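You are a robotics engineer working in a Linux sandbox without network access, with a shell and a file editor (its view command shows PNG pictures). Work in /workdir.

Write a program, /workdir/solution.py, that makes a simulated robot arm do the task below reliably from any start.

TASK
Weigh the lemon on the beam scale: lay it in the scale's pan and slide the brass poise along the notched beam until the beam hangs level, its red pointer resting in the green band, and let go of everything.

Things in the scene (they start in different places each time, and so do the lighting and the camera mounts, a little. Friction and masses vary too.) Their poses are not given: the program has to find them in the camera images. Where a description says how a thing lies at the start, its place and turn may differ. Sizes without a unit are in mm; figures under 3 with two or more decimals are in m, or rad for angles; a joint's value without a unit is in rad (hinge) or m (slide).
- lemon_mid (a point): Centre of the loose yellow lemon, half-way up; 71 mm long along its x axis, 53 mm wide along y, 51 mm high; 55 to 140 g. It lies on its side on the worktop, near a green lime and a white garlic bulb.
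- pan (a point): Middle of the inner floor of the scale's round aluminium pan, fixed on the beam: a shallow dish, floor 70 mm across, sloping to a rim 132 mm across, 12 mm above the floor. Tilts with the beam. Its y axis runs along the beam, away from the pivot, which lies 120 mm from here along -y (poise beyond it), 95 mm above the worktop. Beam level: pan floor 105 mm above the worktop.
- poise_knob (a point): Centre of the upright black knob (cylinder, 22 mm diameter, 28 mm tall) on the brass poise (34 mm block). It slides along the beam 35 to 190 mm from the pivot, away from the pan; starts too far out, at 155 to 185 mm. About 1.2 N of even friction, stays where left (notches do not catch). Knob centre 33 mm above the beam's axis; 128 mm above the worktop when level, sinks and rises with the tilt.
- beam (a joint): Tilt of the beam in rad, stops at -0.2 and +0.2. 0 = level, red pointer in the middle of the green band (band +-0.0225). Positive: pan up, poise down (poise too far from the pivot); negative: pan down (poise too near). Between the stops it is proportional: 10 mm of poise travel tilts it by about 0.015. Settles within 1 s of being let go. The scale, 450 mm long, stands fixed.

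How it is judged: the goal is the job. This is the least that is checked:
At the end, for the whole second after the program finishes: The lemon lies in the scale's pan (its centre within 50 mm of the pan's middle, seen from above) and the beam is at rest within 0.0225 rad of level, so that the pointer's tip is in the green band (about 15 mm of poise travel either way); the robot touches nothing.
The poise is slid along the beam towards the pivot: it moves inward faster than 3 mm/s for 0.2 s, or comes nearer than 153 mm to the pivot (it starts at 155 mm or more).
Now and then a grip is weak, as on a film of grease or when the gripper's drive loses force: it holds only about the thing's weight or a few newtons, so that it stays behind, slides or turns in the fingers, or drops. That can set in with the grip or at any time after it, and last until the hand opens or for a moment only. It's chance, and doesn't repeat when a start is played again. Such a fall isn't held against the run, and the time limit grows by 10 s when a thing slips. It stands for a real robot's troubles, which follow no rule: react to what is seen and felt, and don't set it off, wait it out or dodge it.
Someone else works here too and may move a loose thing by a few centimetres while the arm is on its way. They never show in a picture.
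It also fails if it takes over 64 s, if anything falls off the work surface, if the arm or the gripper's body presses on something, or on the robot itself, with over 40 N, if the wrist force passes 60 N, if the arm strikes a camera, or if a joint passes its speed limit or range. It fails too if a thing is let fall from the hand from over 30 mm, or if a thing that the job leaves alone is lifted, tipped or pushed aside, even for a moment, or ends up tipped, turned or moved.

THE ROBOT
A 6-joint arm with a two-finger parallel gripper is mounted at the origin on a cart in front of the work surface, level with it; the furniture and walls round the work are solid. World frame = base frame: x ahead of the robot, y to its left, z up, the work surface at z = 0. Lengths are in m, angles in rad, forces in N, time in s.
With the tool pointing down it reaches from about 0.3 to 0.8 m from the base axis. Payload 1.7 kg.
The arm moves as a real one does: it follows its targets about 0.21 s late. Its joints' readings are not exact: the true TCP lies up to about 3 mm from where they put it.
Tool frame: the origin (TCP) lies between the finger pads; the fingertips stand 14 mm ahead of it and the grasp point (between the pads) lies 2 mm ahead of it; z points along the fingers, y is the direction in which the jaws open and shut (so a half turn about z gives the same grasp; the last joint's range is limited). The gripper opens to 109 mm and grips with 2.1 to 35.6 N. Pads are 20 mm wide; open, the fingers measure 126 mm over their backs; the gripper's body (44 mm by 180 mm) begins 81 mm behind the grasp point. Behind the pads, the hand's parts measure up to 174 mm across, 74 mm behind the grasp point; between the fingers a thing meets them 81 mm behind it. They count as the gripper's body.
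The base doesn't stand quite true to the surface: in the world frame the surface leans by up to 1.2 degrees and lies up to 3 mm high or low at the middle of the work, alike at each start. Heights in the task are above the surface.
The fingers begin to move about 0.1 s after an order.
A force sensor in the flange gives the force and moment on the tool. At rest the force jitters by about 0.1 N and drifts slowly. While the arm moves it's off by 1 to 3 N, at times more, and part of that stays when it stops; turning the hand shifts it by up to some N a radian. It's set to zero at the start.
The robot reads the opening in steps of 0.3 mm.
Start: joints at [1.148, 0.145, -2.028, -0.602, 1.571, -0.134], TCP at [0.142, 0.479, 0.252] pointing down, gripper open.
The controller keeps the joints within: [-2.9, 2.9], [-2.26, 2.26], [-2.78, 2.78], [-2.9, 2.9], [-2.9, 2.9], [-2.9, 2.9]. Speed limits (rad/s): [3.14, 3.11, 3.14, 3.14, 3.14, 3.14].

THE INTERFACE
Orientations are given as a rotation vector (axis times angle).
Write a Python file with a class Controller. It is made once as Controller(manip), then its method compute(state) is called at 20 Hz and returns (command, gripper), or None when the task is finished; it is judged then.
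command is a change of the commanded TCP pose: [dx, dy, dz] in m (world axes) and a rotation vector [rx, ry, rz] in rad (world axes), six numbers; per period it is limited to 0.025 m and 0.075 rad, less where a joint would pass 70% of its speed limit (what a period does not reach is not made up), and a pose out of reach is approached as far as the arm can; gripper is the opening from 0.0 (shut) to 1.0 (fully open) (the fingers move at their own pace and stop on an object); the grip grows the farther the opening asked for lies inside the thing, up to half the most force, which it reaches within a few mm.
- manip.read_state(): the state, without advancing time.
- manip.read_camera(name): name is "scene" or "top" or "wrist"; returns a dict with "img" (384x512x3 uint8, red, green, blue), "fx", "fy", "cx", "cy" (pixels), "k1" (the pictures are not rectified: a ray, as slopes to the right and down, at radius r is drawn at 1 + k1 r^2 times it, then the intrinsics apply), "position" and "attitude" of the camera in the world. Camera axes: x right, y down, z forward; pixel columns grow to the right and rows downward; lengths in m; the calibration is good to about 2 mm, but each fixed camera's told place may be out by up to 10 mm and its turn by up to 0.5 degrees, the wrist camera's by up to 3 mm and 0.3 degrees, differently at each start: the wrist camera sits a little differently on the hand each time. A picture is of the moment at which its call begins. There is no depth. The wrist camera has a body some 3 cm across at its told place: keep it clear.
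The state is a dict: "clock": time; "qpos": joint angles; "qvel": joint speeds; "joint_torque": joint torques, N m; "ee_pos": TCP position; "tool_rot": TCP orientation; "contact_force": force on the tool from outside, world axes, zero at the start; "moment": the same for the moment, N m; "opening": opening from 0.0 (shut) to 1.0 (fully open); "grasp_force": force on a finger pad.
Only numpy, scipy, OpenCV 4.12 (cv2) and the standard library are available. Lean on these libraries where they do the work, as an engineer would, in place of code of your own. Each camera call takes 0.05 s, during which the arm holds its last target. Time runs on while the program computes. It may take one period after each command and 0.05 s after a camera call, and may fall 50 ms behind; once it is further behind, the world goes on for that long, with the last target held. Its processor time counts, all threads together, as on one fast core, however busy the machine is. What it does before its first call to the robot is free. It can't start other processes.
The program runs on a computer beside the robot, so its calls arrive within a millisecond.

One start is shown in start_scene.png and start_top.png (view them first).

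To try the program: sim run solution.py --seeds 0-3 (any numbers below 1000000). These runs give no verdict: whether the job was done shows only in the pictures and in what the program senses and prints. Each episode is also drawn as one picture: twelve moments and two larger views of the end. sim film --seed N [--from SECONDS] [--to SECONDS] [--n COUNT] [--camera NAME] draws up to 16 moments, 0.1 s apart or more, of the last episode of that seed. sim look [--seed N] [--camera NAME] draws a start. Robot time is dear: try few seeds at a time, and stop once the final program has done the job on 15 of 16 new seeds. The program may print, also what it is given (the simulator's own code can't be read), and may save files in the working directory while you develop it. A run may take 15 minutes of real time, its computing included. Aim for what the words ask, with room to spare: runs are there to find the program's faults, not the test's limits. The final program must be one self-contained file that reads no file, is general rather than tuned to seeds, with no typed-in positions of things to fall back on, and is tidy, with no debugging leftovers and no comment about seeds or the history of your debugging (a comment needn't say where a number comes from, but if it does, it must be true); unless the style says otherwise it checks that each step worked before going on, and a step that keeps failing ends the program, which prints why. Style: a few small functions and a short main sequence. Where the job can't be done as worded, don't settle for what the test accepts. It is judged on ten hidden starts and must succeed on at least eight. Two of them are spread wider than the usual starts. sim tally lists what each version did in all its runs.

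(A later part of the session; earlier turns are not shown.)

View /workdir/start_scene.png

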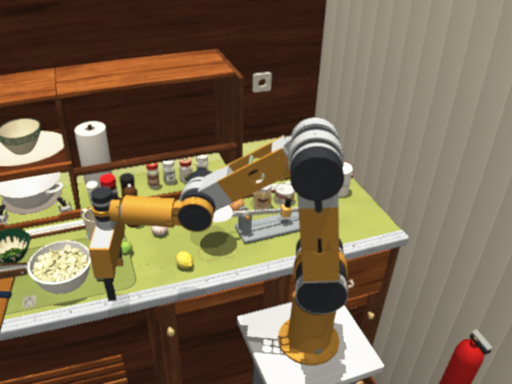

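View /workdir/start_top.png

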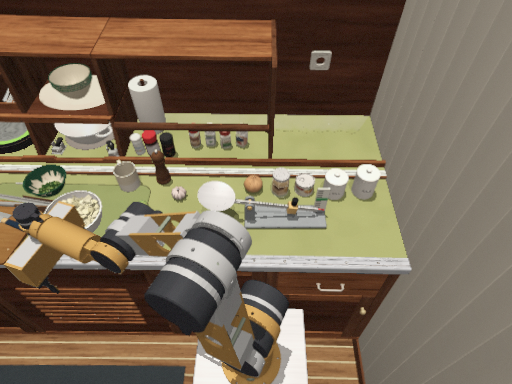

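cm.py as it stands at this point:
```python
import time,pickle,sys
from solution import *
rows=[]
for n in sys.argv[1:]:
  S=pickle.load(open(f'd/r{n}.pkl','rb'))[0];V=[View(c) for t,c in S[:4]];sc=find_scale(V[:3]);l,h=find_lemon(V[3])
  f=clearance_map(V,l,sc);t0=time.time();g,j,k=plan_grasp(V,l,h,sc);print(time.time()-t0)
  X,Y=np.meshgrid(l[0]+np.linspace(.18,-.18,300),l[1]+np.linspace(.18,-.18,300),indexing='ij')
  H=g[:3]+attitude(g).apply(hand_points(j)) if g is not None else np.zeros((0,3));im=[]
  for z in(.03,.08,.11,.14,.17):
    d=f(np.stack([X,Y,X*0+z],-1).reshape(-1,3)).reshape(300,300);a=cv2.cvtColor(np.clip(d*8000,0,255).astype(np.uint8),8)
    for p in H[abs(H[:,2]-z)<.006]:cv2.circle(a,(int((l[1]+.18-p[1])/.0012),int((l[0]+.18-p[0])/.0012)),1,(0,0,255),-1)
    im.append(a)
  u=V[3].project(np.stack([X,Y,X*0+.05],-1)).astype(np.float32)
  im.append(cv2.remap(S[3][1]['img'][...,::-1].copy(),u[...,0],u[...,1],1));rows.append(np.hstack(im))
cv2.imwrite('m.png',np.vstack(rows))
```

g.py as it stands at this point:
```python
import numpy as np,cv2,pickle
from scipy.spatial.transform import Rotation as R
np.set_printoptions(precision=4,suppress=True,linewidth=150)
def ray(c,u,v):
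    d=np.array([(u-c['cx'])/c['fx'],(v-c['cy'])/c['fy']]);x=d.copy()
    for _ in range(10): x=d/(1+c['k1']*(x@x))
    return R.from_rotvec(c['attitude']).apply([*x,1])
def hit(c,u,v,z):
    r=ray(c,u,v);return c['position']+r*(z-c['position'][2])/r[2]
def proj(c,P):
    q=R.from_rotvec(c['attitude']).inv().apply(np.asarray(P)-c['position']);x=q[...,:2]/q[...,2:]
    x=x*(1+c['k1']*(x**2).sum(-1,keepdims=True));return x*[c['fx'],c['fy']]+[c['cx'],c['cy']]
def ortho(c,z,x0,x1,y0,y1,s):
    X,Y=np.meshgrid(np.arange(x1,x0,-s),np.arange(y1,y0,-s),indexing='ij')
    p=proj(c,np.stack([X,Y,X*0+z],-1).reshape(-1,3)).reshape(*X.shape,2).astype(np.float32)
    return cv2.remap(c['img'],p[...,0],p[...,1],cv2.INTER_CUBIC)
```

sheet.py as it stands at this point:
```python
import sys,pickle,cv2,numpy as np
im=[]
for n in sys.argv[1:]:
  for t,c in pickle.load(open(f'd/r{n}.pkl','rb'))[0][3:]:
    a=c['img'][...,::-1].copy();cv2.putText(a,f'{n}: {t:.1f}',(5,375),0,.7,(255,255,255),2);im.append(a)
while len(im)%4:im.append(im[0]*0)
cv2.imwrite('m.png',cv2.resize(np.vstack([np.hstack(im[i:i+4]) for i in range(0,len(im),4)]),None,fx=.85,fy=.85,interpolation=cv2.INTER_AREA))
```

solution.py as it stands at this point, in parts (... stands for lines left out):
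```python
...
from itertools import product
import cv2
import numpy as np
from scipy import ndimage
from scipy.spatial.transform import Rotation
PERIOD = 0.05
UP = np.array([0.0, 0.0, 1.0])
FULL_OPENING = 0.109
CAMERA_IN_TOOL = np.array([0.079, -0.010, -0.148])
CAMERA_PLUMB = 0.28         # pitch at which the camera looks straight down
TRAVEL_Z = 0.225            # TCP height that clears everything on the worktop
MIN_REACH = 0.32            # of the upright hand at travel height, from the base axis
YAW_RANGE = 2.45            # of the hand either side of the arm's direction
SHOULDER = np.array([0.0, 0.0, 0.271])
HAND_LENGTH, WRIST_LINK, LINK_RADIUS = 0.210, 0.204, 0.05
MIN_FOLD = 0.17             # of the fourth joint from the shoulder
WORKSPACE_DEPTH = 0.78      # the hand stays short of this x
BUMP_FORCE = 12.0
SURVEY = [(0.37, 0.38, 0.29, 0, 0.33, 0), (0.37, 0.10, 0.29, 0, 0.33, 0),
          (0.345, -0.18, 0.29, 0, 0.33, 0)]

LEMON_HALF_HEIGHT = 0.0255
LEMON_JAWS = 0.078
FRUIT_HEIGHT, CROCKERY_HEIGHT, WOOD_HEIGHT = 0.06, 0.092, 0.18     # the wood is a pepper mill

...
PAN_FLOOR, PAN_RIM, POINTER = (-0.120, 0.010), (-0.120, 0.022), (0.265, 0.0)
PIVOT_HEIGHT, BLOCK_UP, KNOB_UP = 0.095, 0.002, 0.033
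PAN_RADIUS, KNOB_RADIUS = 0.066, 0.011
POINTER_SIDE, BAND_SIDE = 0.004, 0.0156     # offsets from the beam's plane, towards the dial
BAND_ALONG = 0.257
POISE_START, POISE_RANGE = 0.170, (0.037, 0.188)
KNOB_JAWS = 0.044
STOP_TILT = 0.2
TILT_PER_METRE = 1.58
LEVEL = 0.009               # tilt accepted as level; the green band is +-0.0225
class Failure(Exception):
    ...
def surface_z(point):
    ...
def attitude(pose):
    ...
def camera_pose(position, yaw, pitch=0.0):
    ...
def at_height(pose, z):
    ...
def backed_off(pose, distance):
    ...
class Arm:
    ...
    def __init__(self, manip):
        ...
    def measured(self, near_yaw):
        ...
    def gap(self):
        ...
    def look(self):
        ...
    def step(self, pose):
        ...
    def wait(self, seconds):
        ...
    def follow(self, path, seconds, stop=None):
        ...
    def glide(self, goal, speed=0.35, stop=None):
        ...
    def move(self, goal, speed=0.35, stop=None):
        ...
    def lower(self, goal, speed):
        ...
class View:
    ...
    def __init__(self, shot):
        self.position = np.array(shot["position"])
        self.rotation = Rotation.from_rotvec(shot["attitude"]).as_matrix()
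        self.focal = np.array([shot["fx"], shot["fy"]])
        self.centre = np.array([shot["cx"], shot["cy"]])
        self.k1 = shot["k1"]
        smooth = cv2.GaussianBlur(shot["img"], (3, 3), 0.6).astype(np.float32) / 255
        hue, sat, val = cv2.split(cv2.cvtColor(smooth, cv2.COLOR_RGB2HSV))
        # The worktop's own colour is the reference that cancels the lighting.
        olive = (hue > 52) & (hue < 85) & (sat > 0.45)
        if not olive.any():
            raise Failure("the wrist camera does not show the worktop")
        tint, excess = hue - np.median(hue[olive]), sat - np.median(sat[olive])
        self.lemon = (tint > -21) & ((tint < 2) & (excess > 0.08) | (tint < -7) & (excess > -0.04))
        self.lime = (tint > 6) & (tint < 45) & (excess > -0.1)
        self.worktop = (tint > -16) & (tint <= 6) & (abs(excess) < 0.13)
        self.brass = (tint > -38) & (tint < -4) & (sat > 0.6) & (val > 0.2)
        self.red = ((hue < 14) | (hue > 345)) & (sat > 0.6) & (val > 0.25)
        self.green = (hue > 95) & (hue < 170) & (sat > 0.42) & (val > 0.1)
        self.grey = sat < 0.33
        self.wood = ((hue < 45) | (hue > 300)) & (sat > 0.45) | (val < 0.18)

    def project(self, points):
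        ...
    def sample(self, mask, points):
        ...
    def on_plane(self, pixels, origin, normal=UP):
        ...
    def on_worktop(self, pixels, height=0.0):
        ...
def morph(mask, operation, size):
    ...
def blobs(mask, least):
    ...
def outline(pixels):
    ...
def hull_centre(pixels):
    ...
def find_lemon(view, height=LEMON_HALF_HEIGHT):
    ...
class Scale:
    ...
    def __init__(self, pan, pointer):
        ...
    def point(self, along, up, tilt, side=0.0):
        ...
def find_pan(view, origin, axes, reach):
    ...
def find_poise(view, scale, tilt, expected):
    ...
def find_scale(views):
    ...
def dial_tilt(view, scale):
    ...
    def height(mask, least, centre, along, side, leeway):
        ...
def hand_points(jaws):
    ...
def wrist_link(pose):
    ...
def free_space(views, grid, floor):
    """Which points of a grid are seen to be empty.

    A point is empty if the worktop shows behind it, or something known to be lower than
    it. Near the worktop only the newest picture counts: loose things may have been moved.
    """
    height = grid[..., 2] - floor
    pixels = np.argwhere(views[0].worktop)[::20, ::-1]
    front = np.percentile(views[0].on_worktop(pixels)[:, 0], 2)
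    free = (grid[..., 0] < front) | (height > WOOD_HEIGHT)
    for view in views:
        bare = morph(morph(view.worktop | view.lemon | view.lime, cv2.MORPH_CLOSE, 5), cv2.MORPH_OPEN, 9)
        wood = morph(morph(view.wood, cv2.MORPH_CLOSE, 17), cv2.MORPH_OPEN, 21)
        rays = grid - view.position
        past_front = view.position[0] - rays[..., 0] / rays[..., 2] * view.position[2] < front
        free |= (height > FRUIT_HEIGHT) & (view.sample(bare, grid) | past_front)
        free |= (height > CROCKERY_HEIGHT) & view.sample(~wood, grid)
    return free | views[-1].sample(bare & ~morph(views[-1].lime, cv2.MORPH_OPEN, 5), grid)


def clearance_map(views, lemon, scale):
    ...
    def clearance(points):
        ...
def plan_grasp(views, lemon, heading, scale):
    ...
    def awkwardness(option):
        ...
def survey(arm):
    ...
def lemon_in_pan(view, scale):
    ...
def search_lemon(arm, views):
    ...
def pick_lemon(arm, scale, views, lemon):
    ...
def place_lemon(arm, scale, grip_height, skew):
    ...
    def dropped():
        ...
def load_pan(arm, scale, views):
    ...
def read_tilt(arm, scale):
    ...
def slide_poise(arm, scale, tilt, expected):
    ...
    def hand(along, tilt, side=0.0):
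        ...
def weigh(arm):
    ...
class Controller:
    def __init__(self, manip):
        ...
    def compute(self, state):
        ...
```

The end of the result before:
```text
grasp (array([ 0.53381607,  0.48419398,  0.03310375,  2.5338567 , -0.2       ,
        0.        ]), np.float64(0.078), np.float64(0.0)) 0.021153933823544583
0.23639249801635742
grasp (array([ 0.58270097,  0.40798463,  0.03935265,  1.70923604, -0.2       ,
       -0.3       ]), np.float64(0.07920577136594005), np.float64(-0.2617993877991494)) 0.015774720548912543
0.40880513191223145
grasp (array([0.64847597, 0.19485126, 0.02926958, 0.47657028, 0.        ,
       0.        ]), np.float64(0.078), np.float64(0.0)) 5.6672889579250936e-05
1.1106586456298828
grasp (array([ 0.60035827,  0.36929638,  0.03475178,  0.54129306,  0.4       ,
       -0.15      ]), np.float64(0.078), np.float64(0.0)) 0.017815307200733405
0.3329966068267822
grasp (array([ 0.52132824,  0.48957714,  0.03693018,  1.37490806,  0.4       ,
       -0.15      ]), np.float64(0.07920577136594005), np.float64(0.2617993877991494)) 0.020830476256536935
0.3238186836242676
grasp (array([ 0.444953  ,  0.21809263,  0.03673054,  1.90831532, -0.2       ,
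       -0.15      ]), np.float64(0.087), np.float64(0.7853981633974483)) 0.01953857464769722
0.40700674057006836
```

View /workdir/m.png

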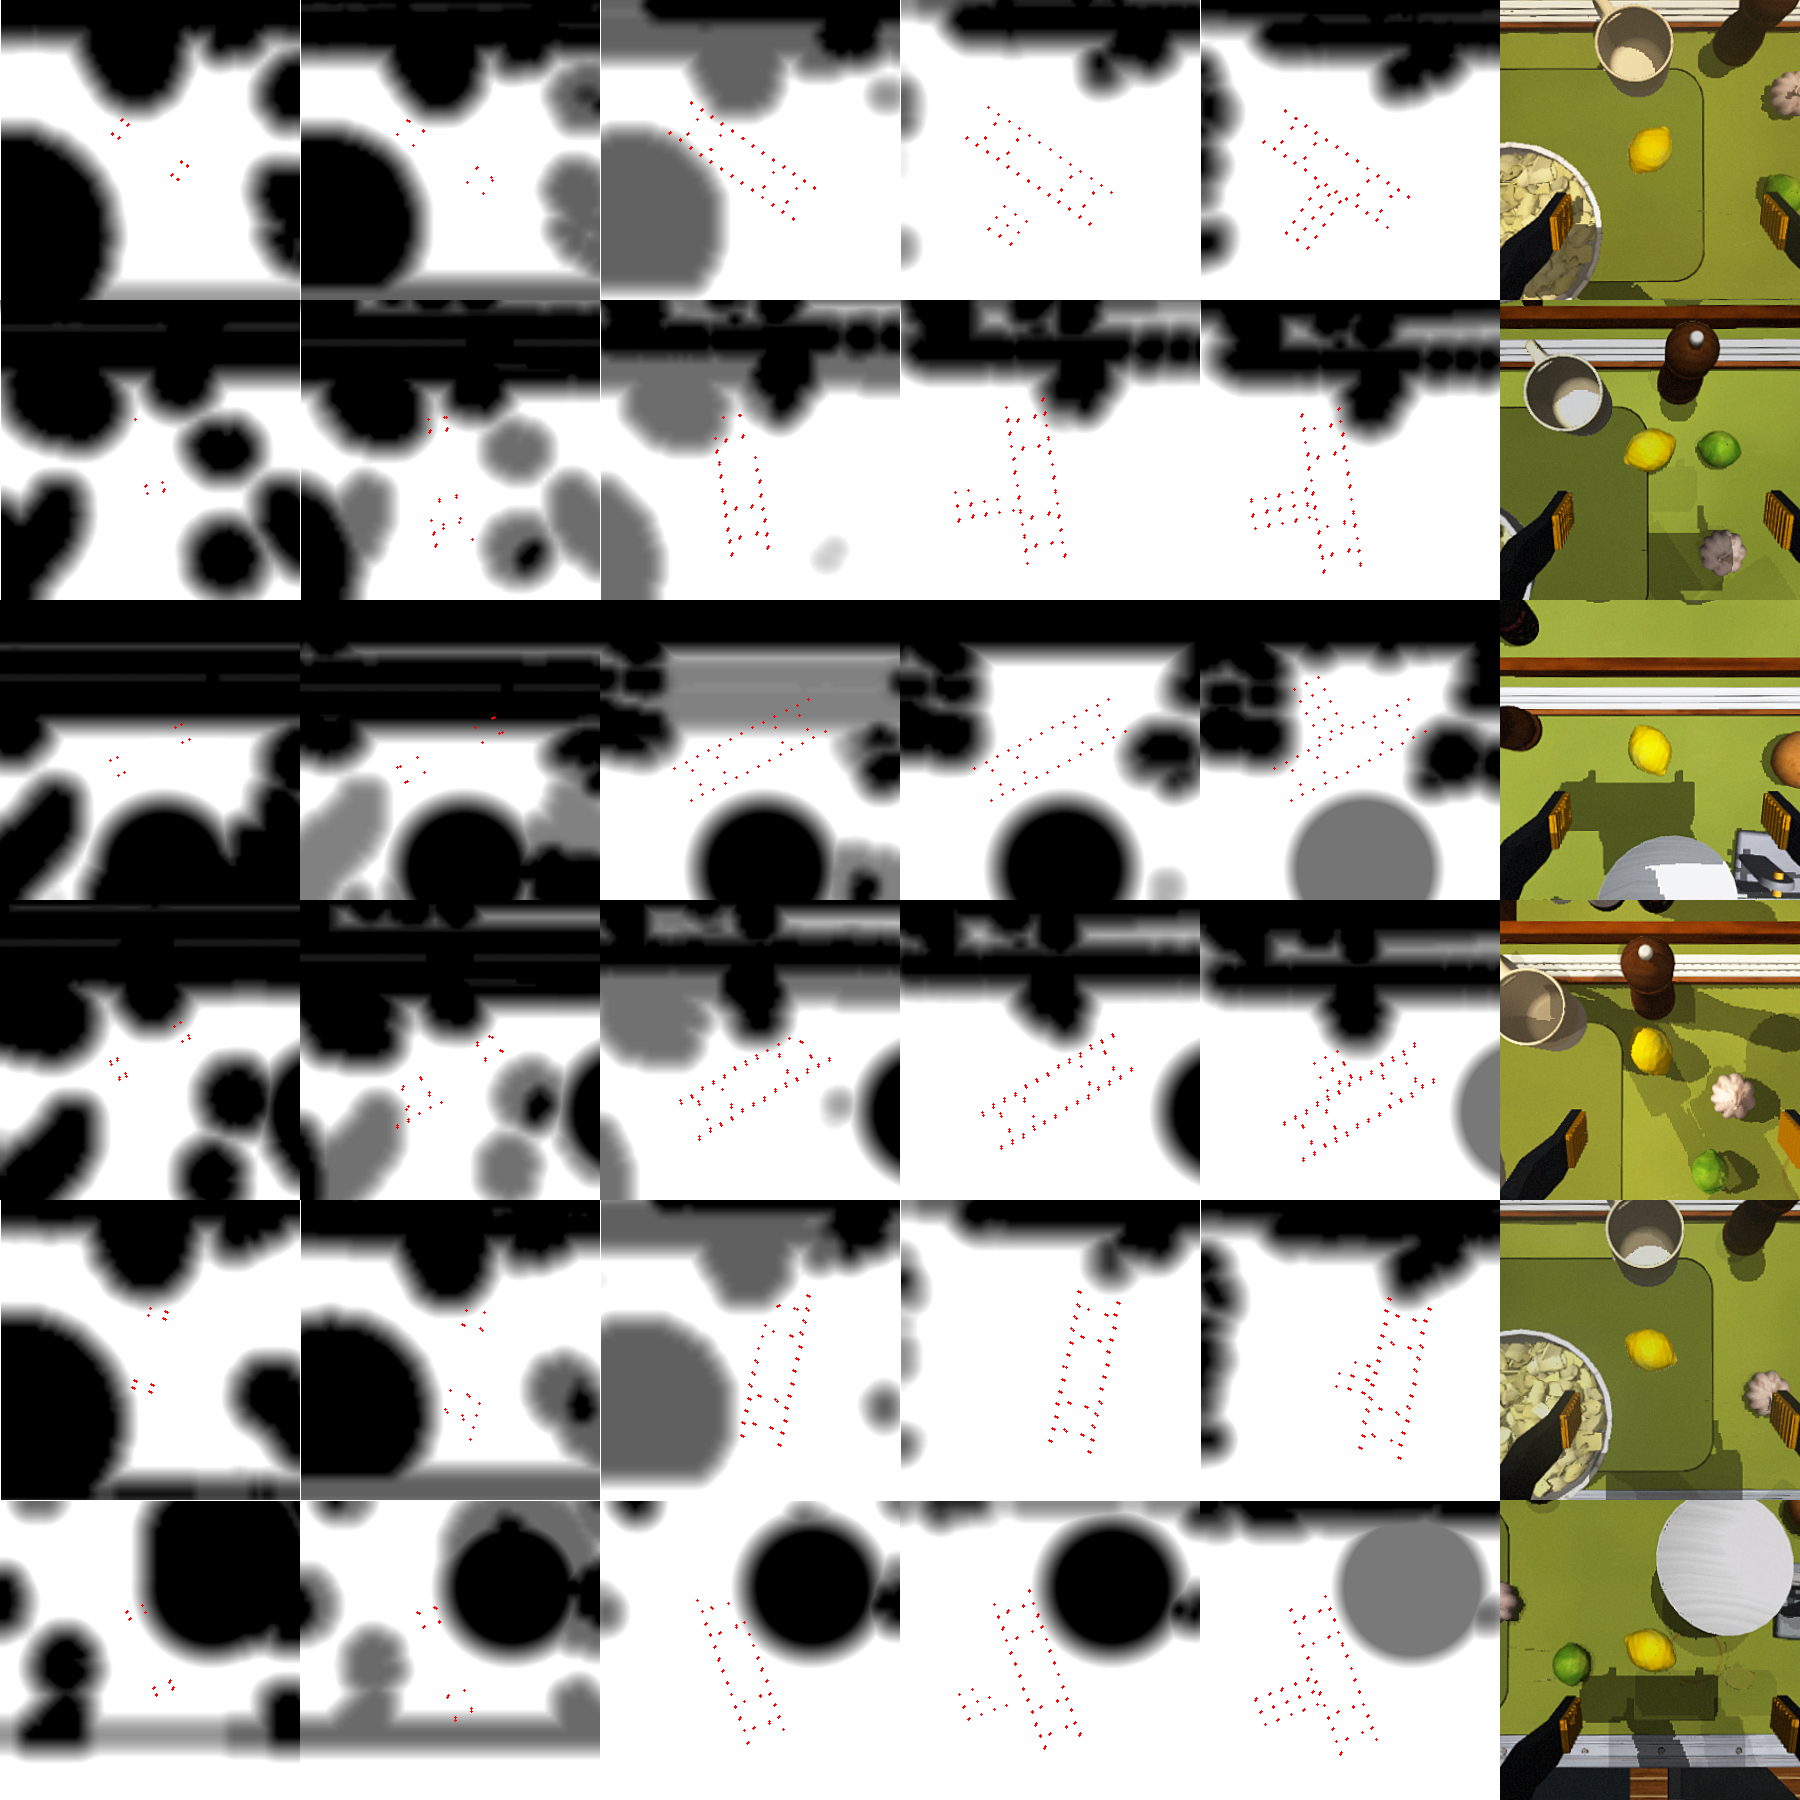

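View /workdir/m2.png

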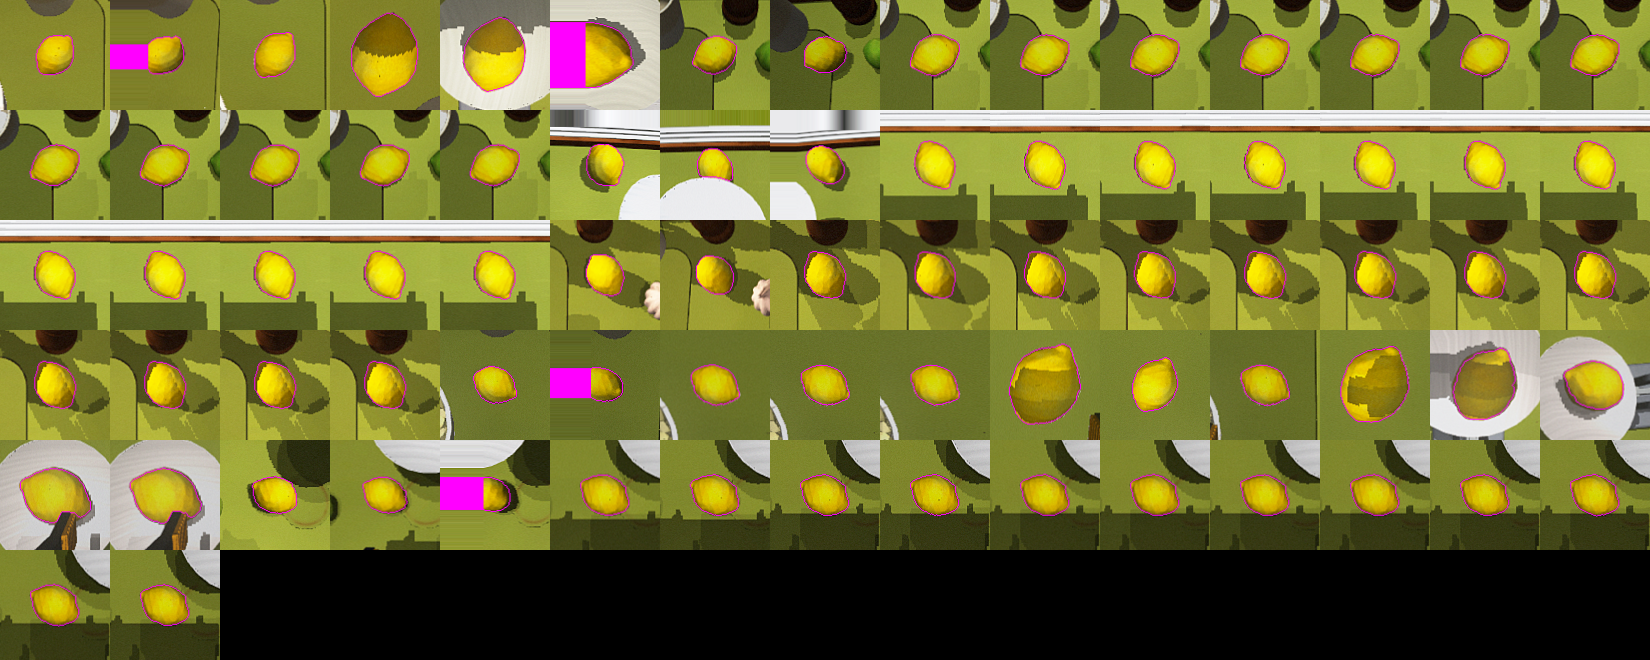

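```bash
cd /workdir; python3 - <<'E'
s=open('solution.py').read()
s=s.replace("front = np.percentile(views[0].on_worktop(pixels)[:, 0], 2)","front, back = np.percentile(views[0].on_worktop(pixels)[:, 0], [2, 96])")
s=s.replace('''    for view in views:
        bare =''','''    only_wood = (height > CROCKERY_HEIGHT) | (height > FRUIT_HEIGHT) & (grid[..., 0] > back)
    for view in views:
        bare =''')
s=s.replace("free |= (height > CROCKERY_HEIGHT) & view.sample(~wood, grid)","free |= only_wood & view.sample(~wood, grid)")
open('solution.py','w').write(s)
E
cat > sw.py <<'E'
import time,pickle,sys,io,contextlib
from solution import *
import solution
np.set_printoptions(precision=2,suppress=True,linewidth=170)
for n in sys.argv[1:]:
  S=pickle.load(open(f'd/r{n}.pkl','rb'))[0];V=[View(c) for t,c in S[:4]];sc=find_scale(V[:3]);l,h=find_lemon(V[3])
  print(n,l,np.percentile(V[0].on_worktop(np.argwhere(V[0].worktop)[::20,::-1])[:,0],[2,96]).round(3).tolist())
  for h in np.arange(-3,3)*np.pi/6:
    o=[];solution.print=lambda *a:o.append(a);t=time.time()
    try:plan_grasp(V,l,h,sc)
    except Failure:pass
    b=o[0][1];print('   ',round(h,2),b[0][3:],round(b[2],2),round(o[0][2]*1000),round(time.time()-t,2))
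E
python3 sw.py 0 1 2 3 4 5
```

```text
0 [0.53 0.48 0.03] [0.341, 0.68]
    -1.57 [ 1.57  0.   -0.3 ] 0.0 16 0.26
    -1.05 [ 2.36 -0.2  -0.15] 0.26 22 0.25
    -0.52 [ 2.62  0.   -0.15] 0.0 24 0.2
    0.0 [0.   0.   0.15] 0.0 21 0.21
    0.52 [0.52 0.2  0.15] 0.0 17 0.23
    1.05 [1.05 0.4  0.  ] 0.0 17 0.26
1 [0.59 0.41 0.03] [0.341, 0.682]
    -1.57 [ 1.57 -0.2  -0.3 ] 0.0 11 0.4
    -1.05 [ 2.09  0.   -0.15] 0.0 9 0.36
    -0.52 [ 2.62 -0.2  -0.3 ] 0.0 14 0.37
    0.0 [ 0.    0.2  -0.15] 0.0 7 0.48
    0.52 [ 0.52  0.2  -0.15] 0.0 9 0.38
    1.05 [0.79 0.4  0.  ] -0.26 10 0.52
2 [0.65 0.19 0.03] [0.342, 0.684]
    -1.57 [-0.52  0.    0.15] 1.05 3 0.92
    -1.05 [-0.52  0.    0.15] 0.52 3 0.93
    -0.52 [-0.52  0.    0.15] 0.0 3 0.77
    0.0 [0.26 0.   0.  ] 0.26 2 0.83
    0.52 [0.52 0.   0.  ] 0.0 4 0.66
    1.05 [0.52 0.   0.  ] -0.52 2 0.86
3 [0.6  0.37 0.03] [0.339, 0.682]
    -1.57 [ 2.36 -0.2  -0.15] 0.79 11 0.61
    -1.05 [ 2.36 -0.2  -0.15] 0.26 13 0.37
    -0.52 [ 2.62 -0.2  -0.15] 0.0 16 0.23
    0.0 [ 2.88 -0.2  -0.15] -0.26 13 0.35
    0.52 [ 0.52  0.4  -0.15] 0.0 17 0.26
    1.05 [ 0.52  0.4  -0.15] -0.52 17 0.49
4 [0.52 0.49 0.03] [0.343, 0.683]
    -1.57 [ 1.57  0.   -0.15] 0.0 16 0.23
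    -1.05 [ 2.09 -0.2  -0.15] 0.0 21 0.22
    -0.52 [ 2.62  0.   -0.15] 0.0 24 0.22
    0.0 [ 2.88  0.2  -0.15] -0.26 24 0.28
    0.52 [0.52 0.2  0.3 ] 0.0 16 0.31
    1.05 [ 1.31  0.4  -0.15] 0.26 17 0.36
5 [0.45 0.22 0.03] [0.341, 0.683]
    -1.57 [ 2.09 -0.2   0.  ] 0.52 25 0.27
    -1.05 [ 2.09 -0.2   0.  ] 0.0 25 0.18
    -0.52 [ 2.62 -0.2   0.  ] 0.0 20 0.19
    0.0 [ 2.62 -0.2   0.  ] -0.52 20 0.28
    0.52 [ 2.62 -0.2   0.  ] -1.05 19 0.53
    1.05 [ 2.09 -0.2   0.  ] 1.05 26 0.5
```

```bash
cd /workdir; python3 - <<'E'
s=open('solution.py').read()
s=s.replace("SURVEY = [(0.37, 0.38, 0.29, 0, 0.33, 0)","SURVEY = [(0.38, 0.38, 0.29, 0, 0.55, 0)")
s=s.replace("self.wood = ((hue < 45) | (hue > 300)) & (sat > 0.45) | (val < 0.18)","shade = val / np.median(val[olive])\n        self.wood = ((hue < 45) | (hue > 300)) & (sat > 0.45) & (shade < 0.9) | (shade < 0.3)")
open('solution.py','w').write(s)
E
cat solution.py hook.py > dev.py; for s in 6 12 23 7; do sim run dev.py --seeds $s; done; python3 cm.py 6 7 8 9 >/dev/null; cp m.png m2.png; python3 sheet.py 6 7 8 9
```

View /workdir/m.png

View /workdir/m2.png

```text
seed 6: ran (31.49 s, 0.24 s of it while the program computed)
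  peaks (forces smoothed over 0.04 s; joint_speed as a share of its limit): {'wrist_N': 2.25, 'joint_speed': 0.48}
  printed:
    grasp (array([ 0.5826,  0.408 ,  0.0394,  1.7244, -0.2   , -0.3   ]), np.float64(0.07920577136594005), np.float64(-0.2617993877991494)) 0.01363015927860504
    close look [ 0.0041 -0.0029 -0.0002]
    width 0.050501930501930505 17.799680127391184
    release 0.050501930501930505
    21.6 s: tilt +0.1252
    poise from 182 to 103 mm, side 0.0024126193341640146
    30.1 s: tilt -0.0051
    done: the lemon is in the pan and the beam is level
    log 6
seed 6 drawn, picture: /workdir/pics/film_15_6.png
1 run
seed 12: ran (29.72 s, 0.12 s of it while the program computed)
  peaks (forces smoothed over 0.04 s; joint_speed as a share of its limit): {'wrist_N': 5.27, 'joint_speed': 0.48}
  printed:
    grasp (array([ 0.6482,  0.1959,  0.0333,  0.2267,  0.    , -0.15  ]), np.float64(0.07920577136594005), np.float64(-0.2617993877991494)) 0.017219358894638204
    close look [-0.001 -0.     0.   ]
    width 0.052080115830115827 17.80009715435881
    release 0.052080115830115827
    19.8 s: tilt +0.1240
    poise from 165 to 87 mm, side 0.00192690213583154
    28.4 s: tilt -0.0053
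    done: the lemon is in the pan and the beam is level
    log 7
seed 12 drawn, picture: /workdir/pics/film_16_12.png
1 run
seed 23: ran (29.83 s, 0.08 s of it while the program computed)
  peaks (forces smoothed over 0.04 s; joint_speed as a share of its limit): {'wrist_N': 3.21, 'joint_speed': 0.48}; upsets: ['lemon was moved 27 mm at 6.7 s']
  printed:
    grasp (array([ 0.6005,  0.3694,  0.0348,  0.536 ,  0.4   , -0.15  ]), np.float64(0.078), np.float64(0.0)) 0.017287037751996238
    close look [ 0.0006  0.     -0.    ]
    width 0.050501930501930505 17.797840395218714
    release 0.050501930501930505
    20.2 s: tilt +0.1038
    poise from 173 to 107 mm, side 0.002721024859937495
    28.5 s: tilt -0.0041
    done: the lemon is in the pan and the beam is level
    log 8
seed 23 drawn, picture: /workdir/pics/film_17_23.png
1 run
seed 7: ran (30.06 s, 0.11 s of it while the program computed)
  peaks (forces smoothed over 0.04 s; joint_speed as a share of its limit): {'wrist_N': 3.82, 'joint_speed': 0.47}
  printed:
    grasp (array([ 0.4451,  0.2181,  0.0367,  1.911 , -0.2   , -0.15  ]), np.float64(0.087), np.float64(0.7853981633974483)) 0.019790139719994285
    close look [ 0.0015 -0.0033 -0.0001]
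    width 0.0523957528957529 17.66242828428517
    release 0.0523957528957529
    20.3 s: tilt +0.1119
    poise from 162 to 92 mm, side 0.0028225333700832717
    28.7 s: tilt -0.0035
    done: the lemon is in the pan and the beam is level
    log 9
seed 7 drawn, picture: /workdir/pics/film_18_7.png
1 run
```

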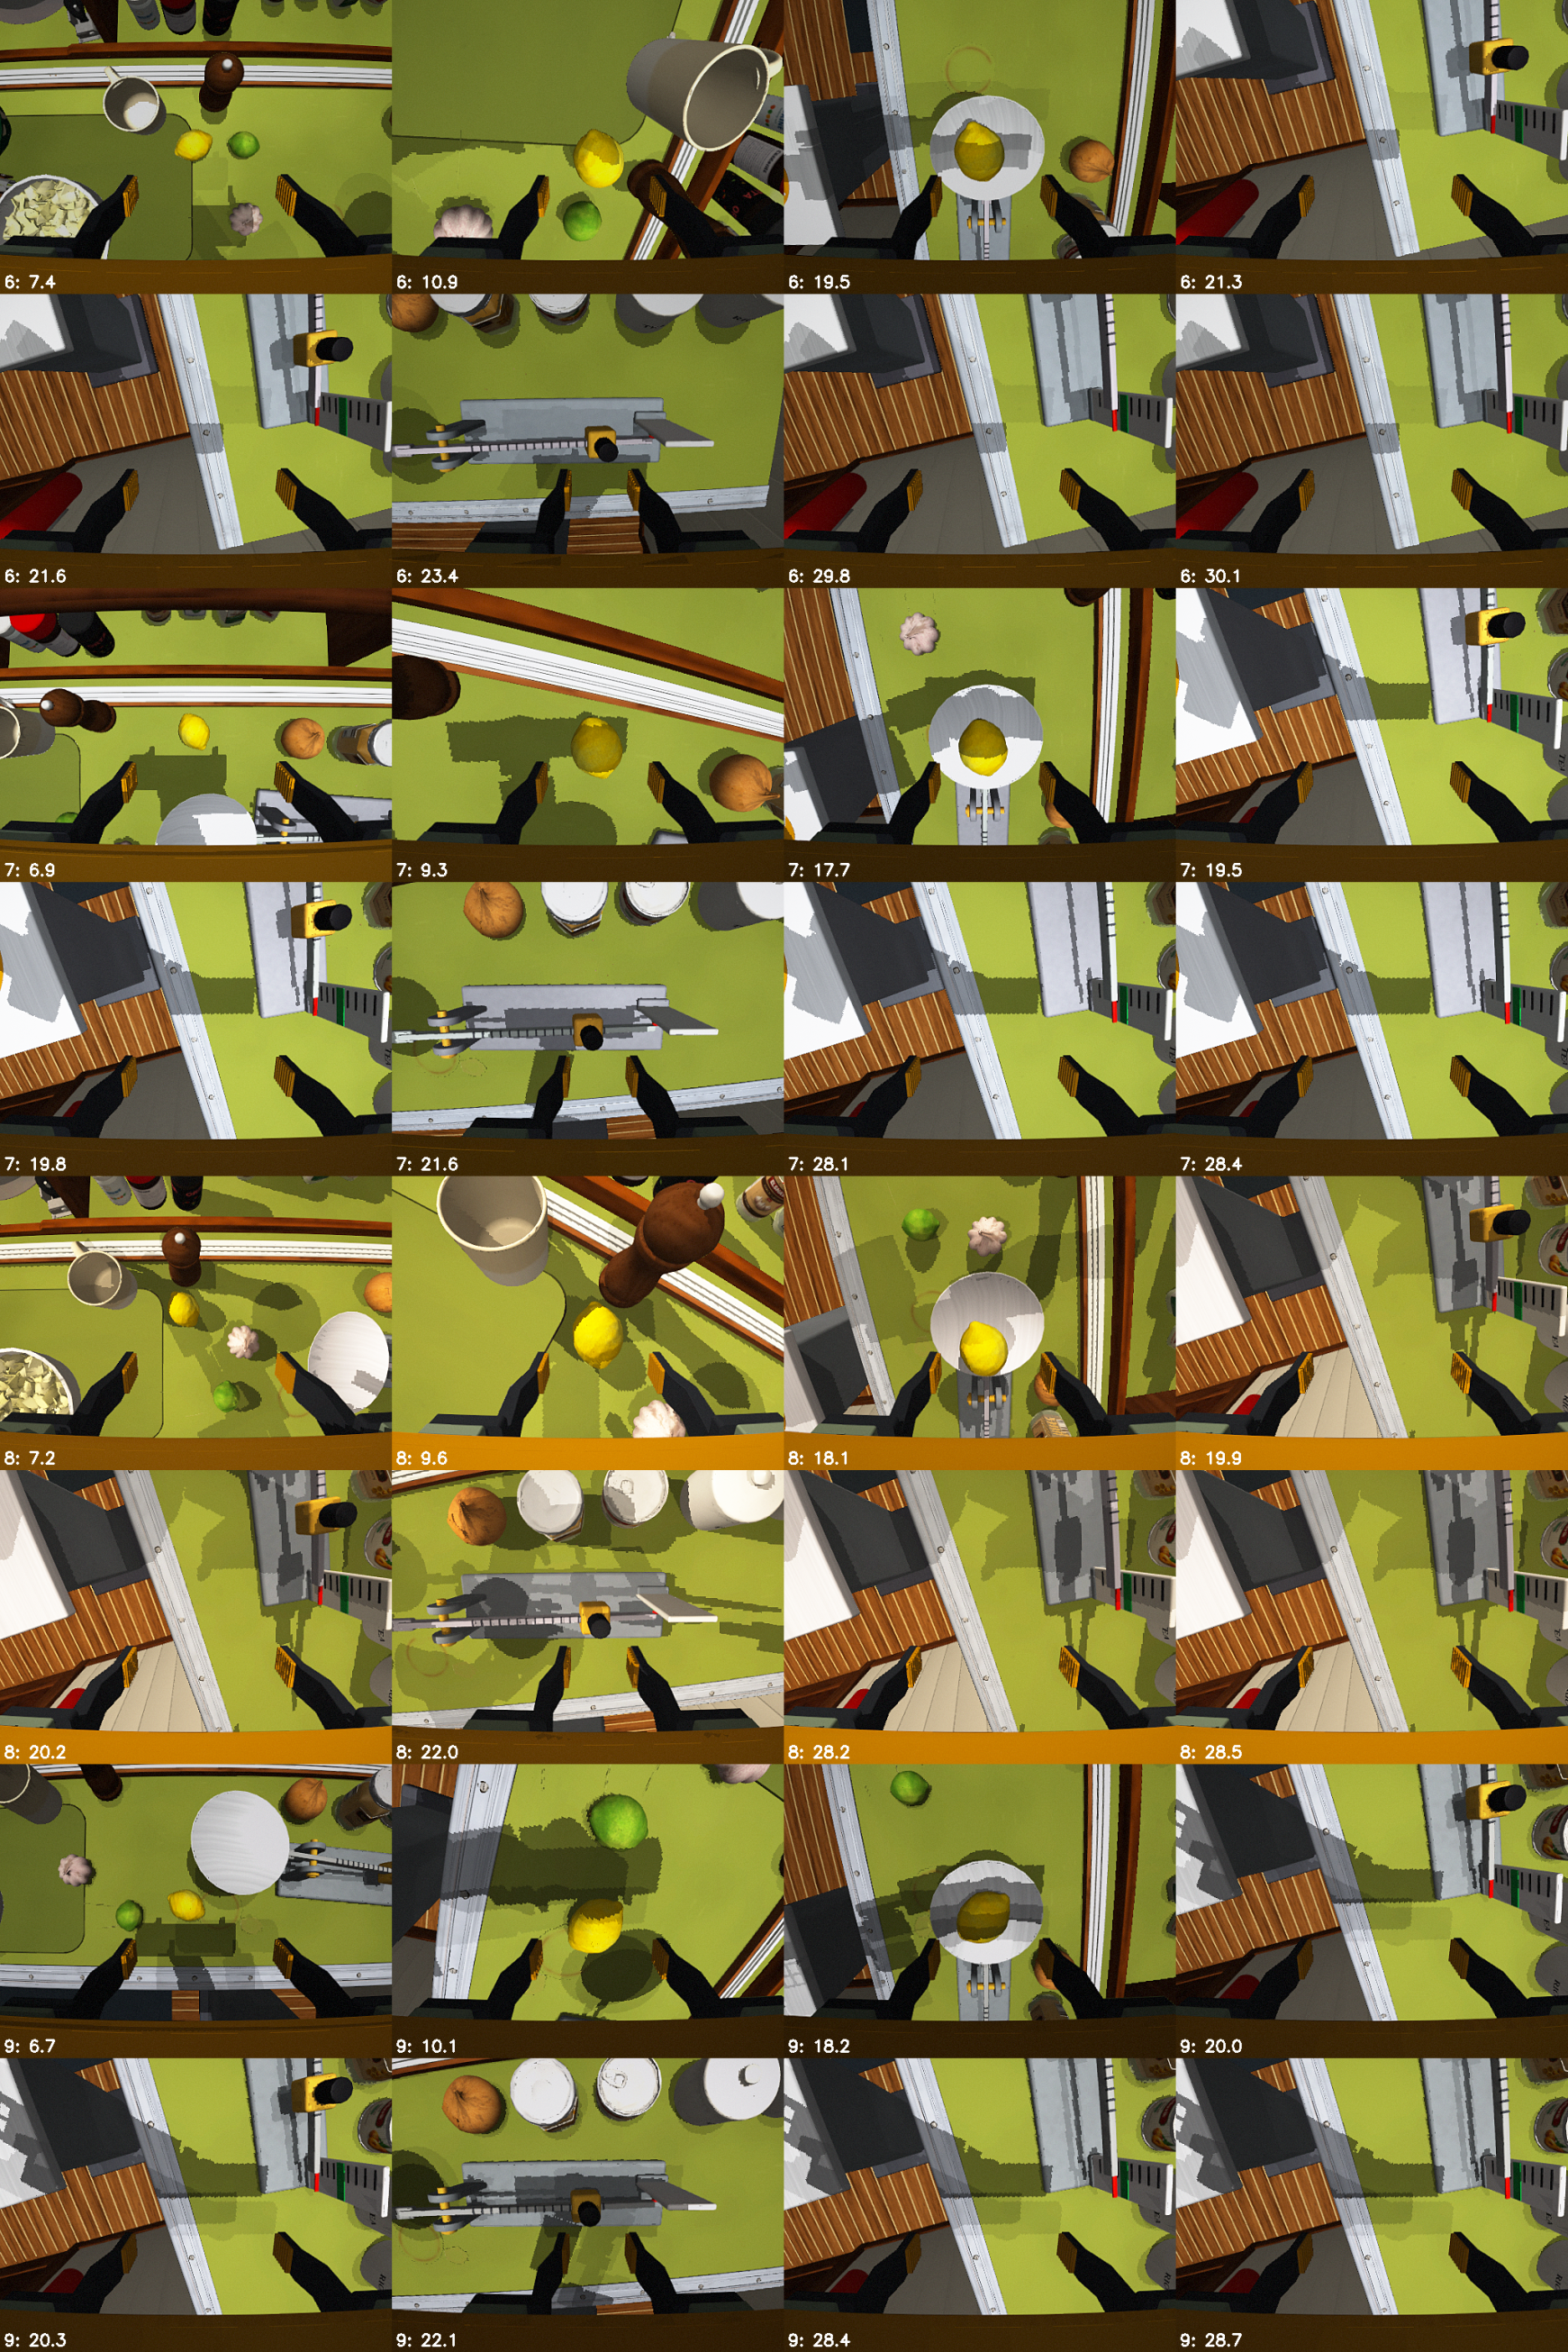

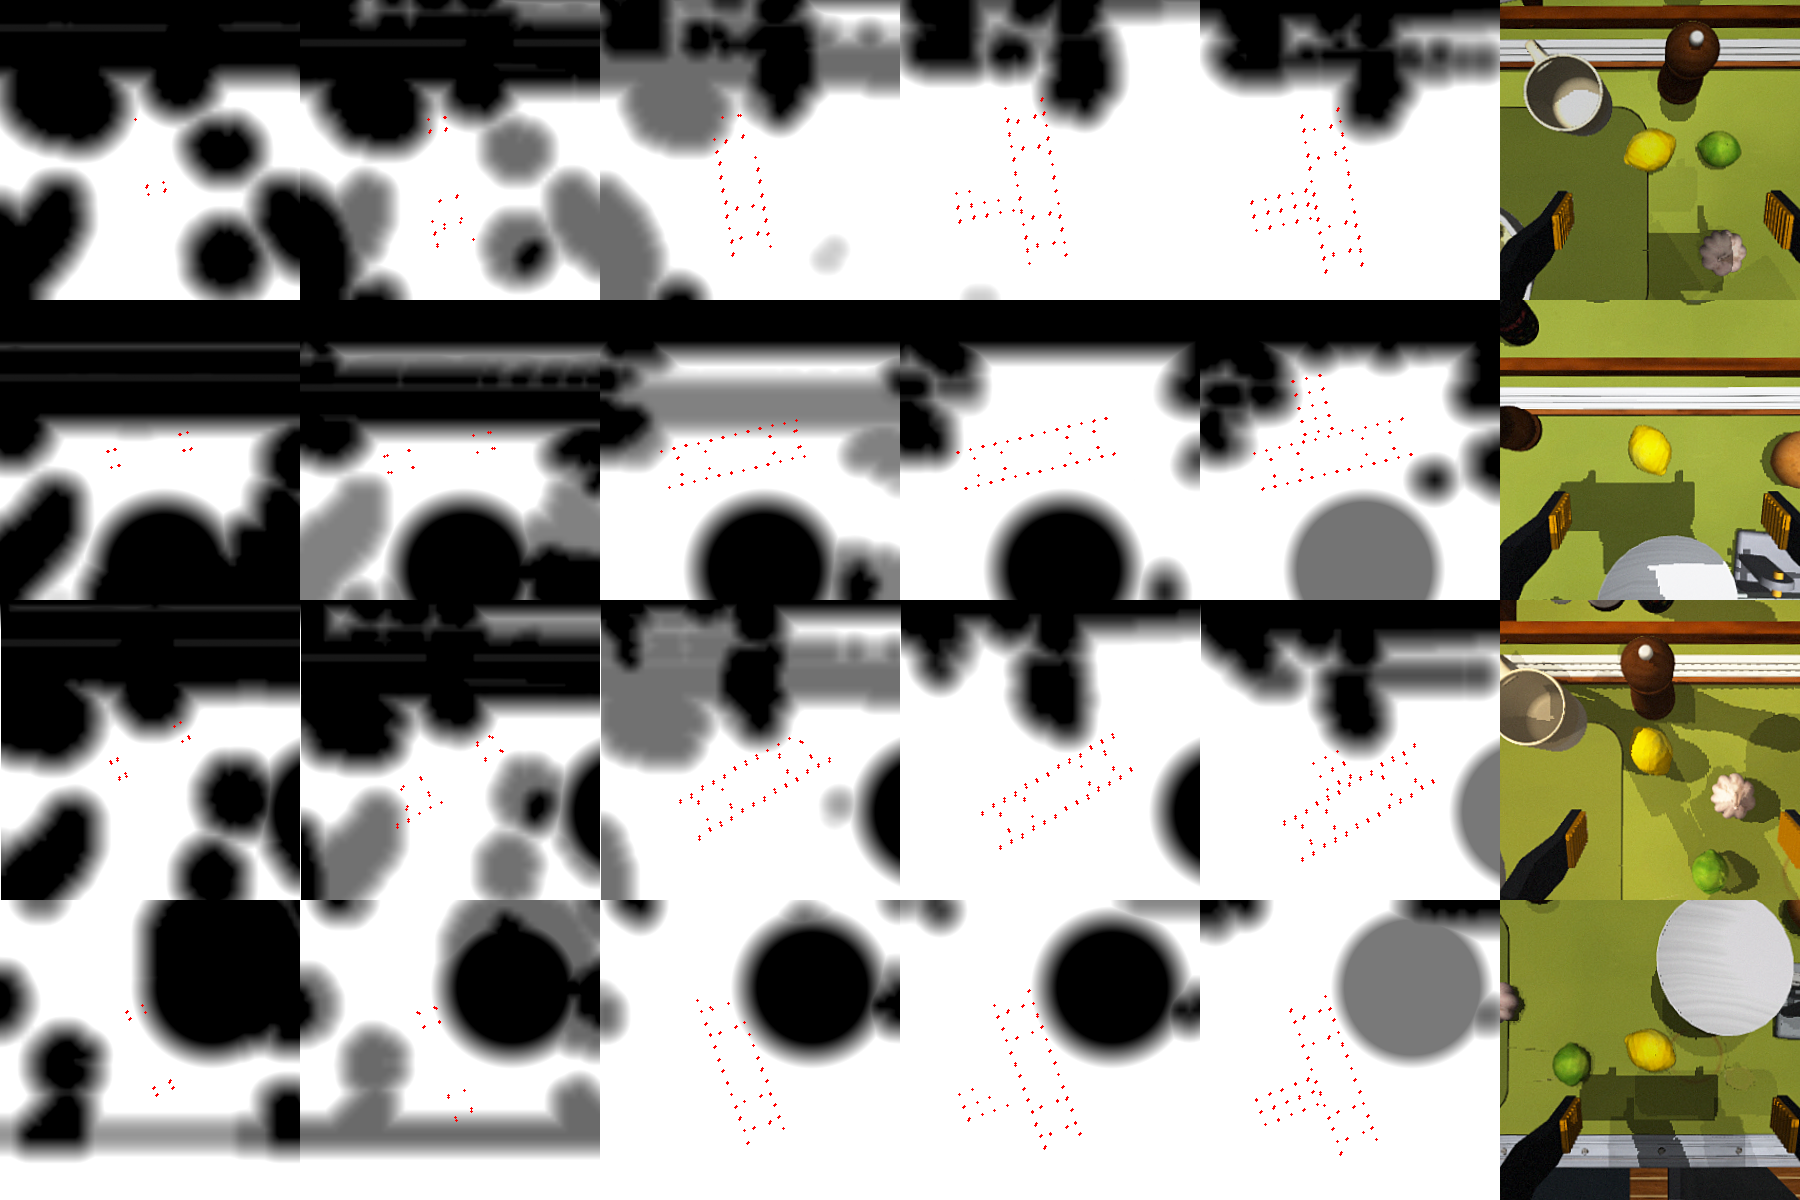

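```bash
cd /workdir; python3 - <<'E'
from g import *
S=pickle.load(open('d/r7.pkl','rb'))[0];S1=pickle.load(open('d/r6.pkl','rb'))[0]
st,o=pickle.load(open('d/p0.pkl','rb'))
im=[S[3][1]['img'],S[0][1]['img'],S1[3][1]['img'],o['top']['img']]
cv2.imwrite('m.png',np.vstack([cv2.resize(i[:170,:,::-1],None,fx=2,fy=2) for i in im]))
for z in(.15,.2,.25,.3):print(z,hit(S[3][1],256,27,z),hit(o['top'],220,121,z),hit(o['top'],220,124,z))
E
```

View /workdir/m.png

```text
0.15 [0.7981 0.1918 0.15  ] [0.7949 0.1297 0.15  ] [0.7784 0.1289 0.15  ]
0.2 [0.7696 0.1922 0.2   ] [0.7419 0.1222 0.2   ] [0.7262 0.1215 0.2   ]
0.25 [0.7411 0.1926 0.25  ] [0.6889 0.1148 0.25  ] [0.674  0.1141 0.25  ]
0.3 [0.7126 0.1931 0.3   ] [0.6359 0.1073 0.3   ] [0.6219 0.1067 0.3   ]
```

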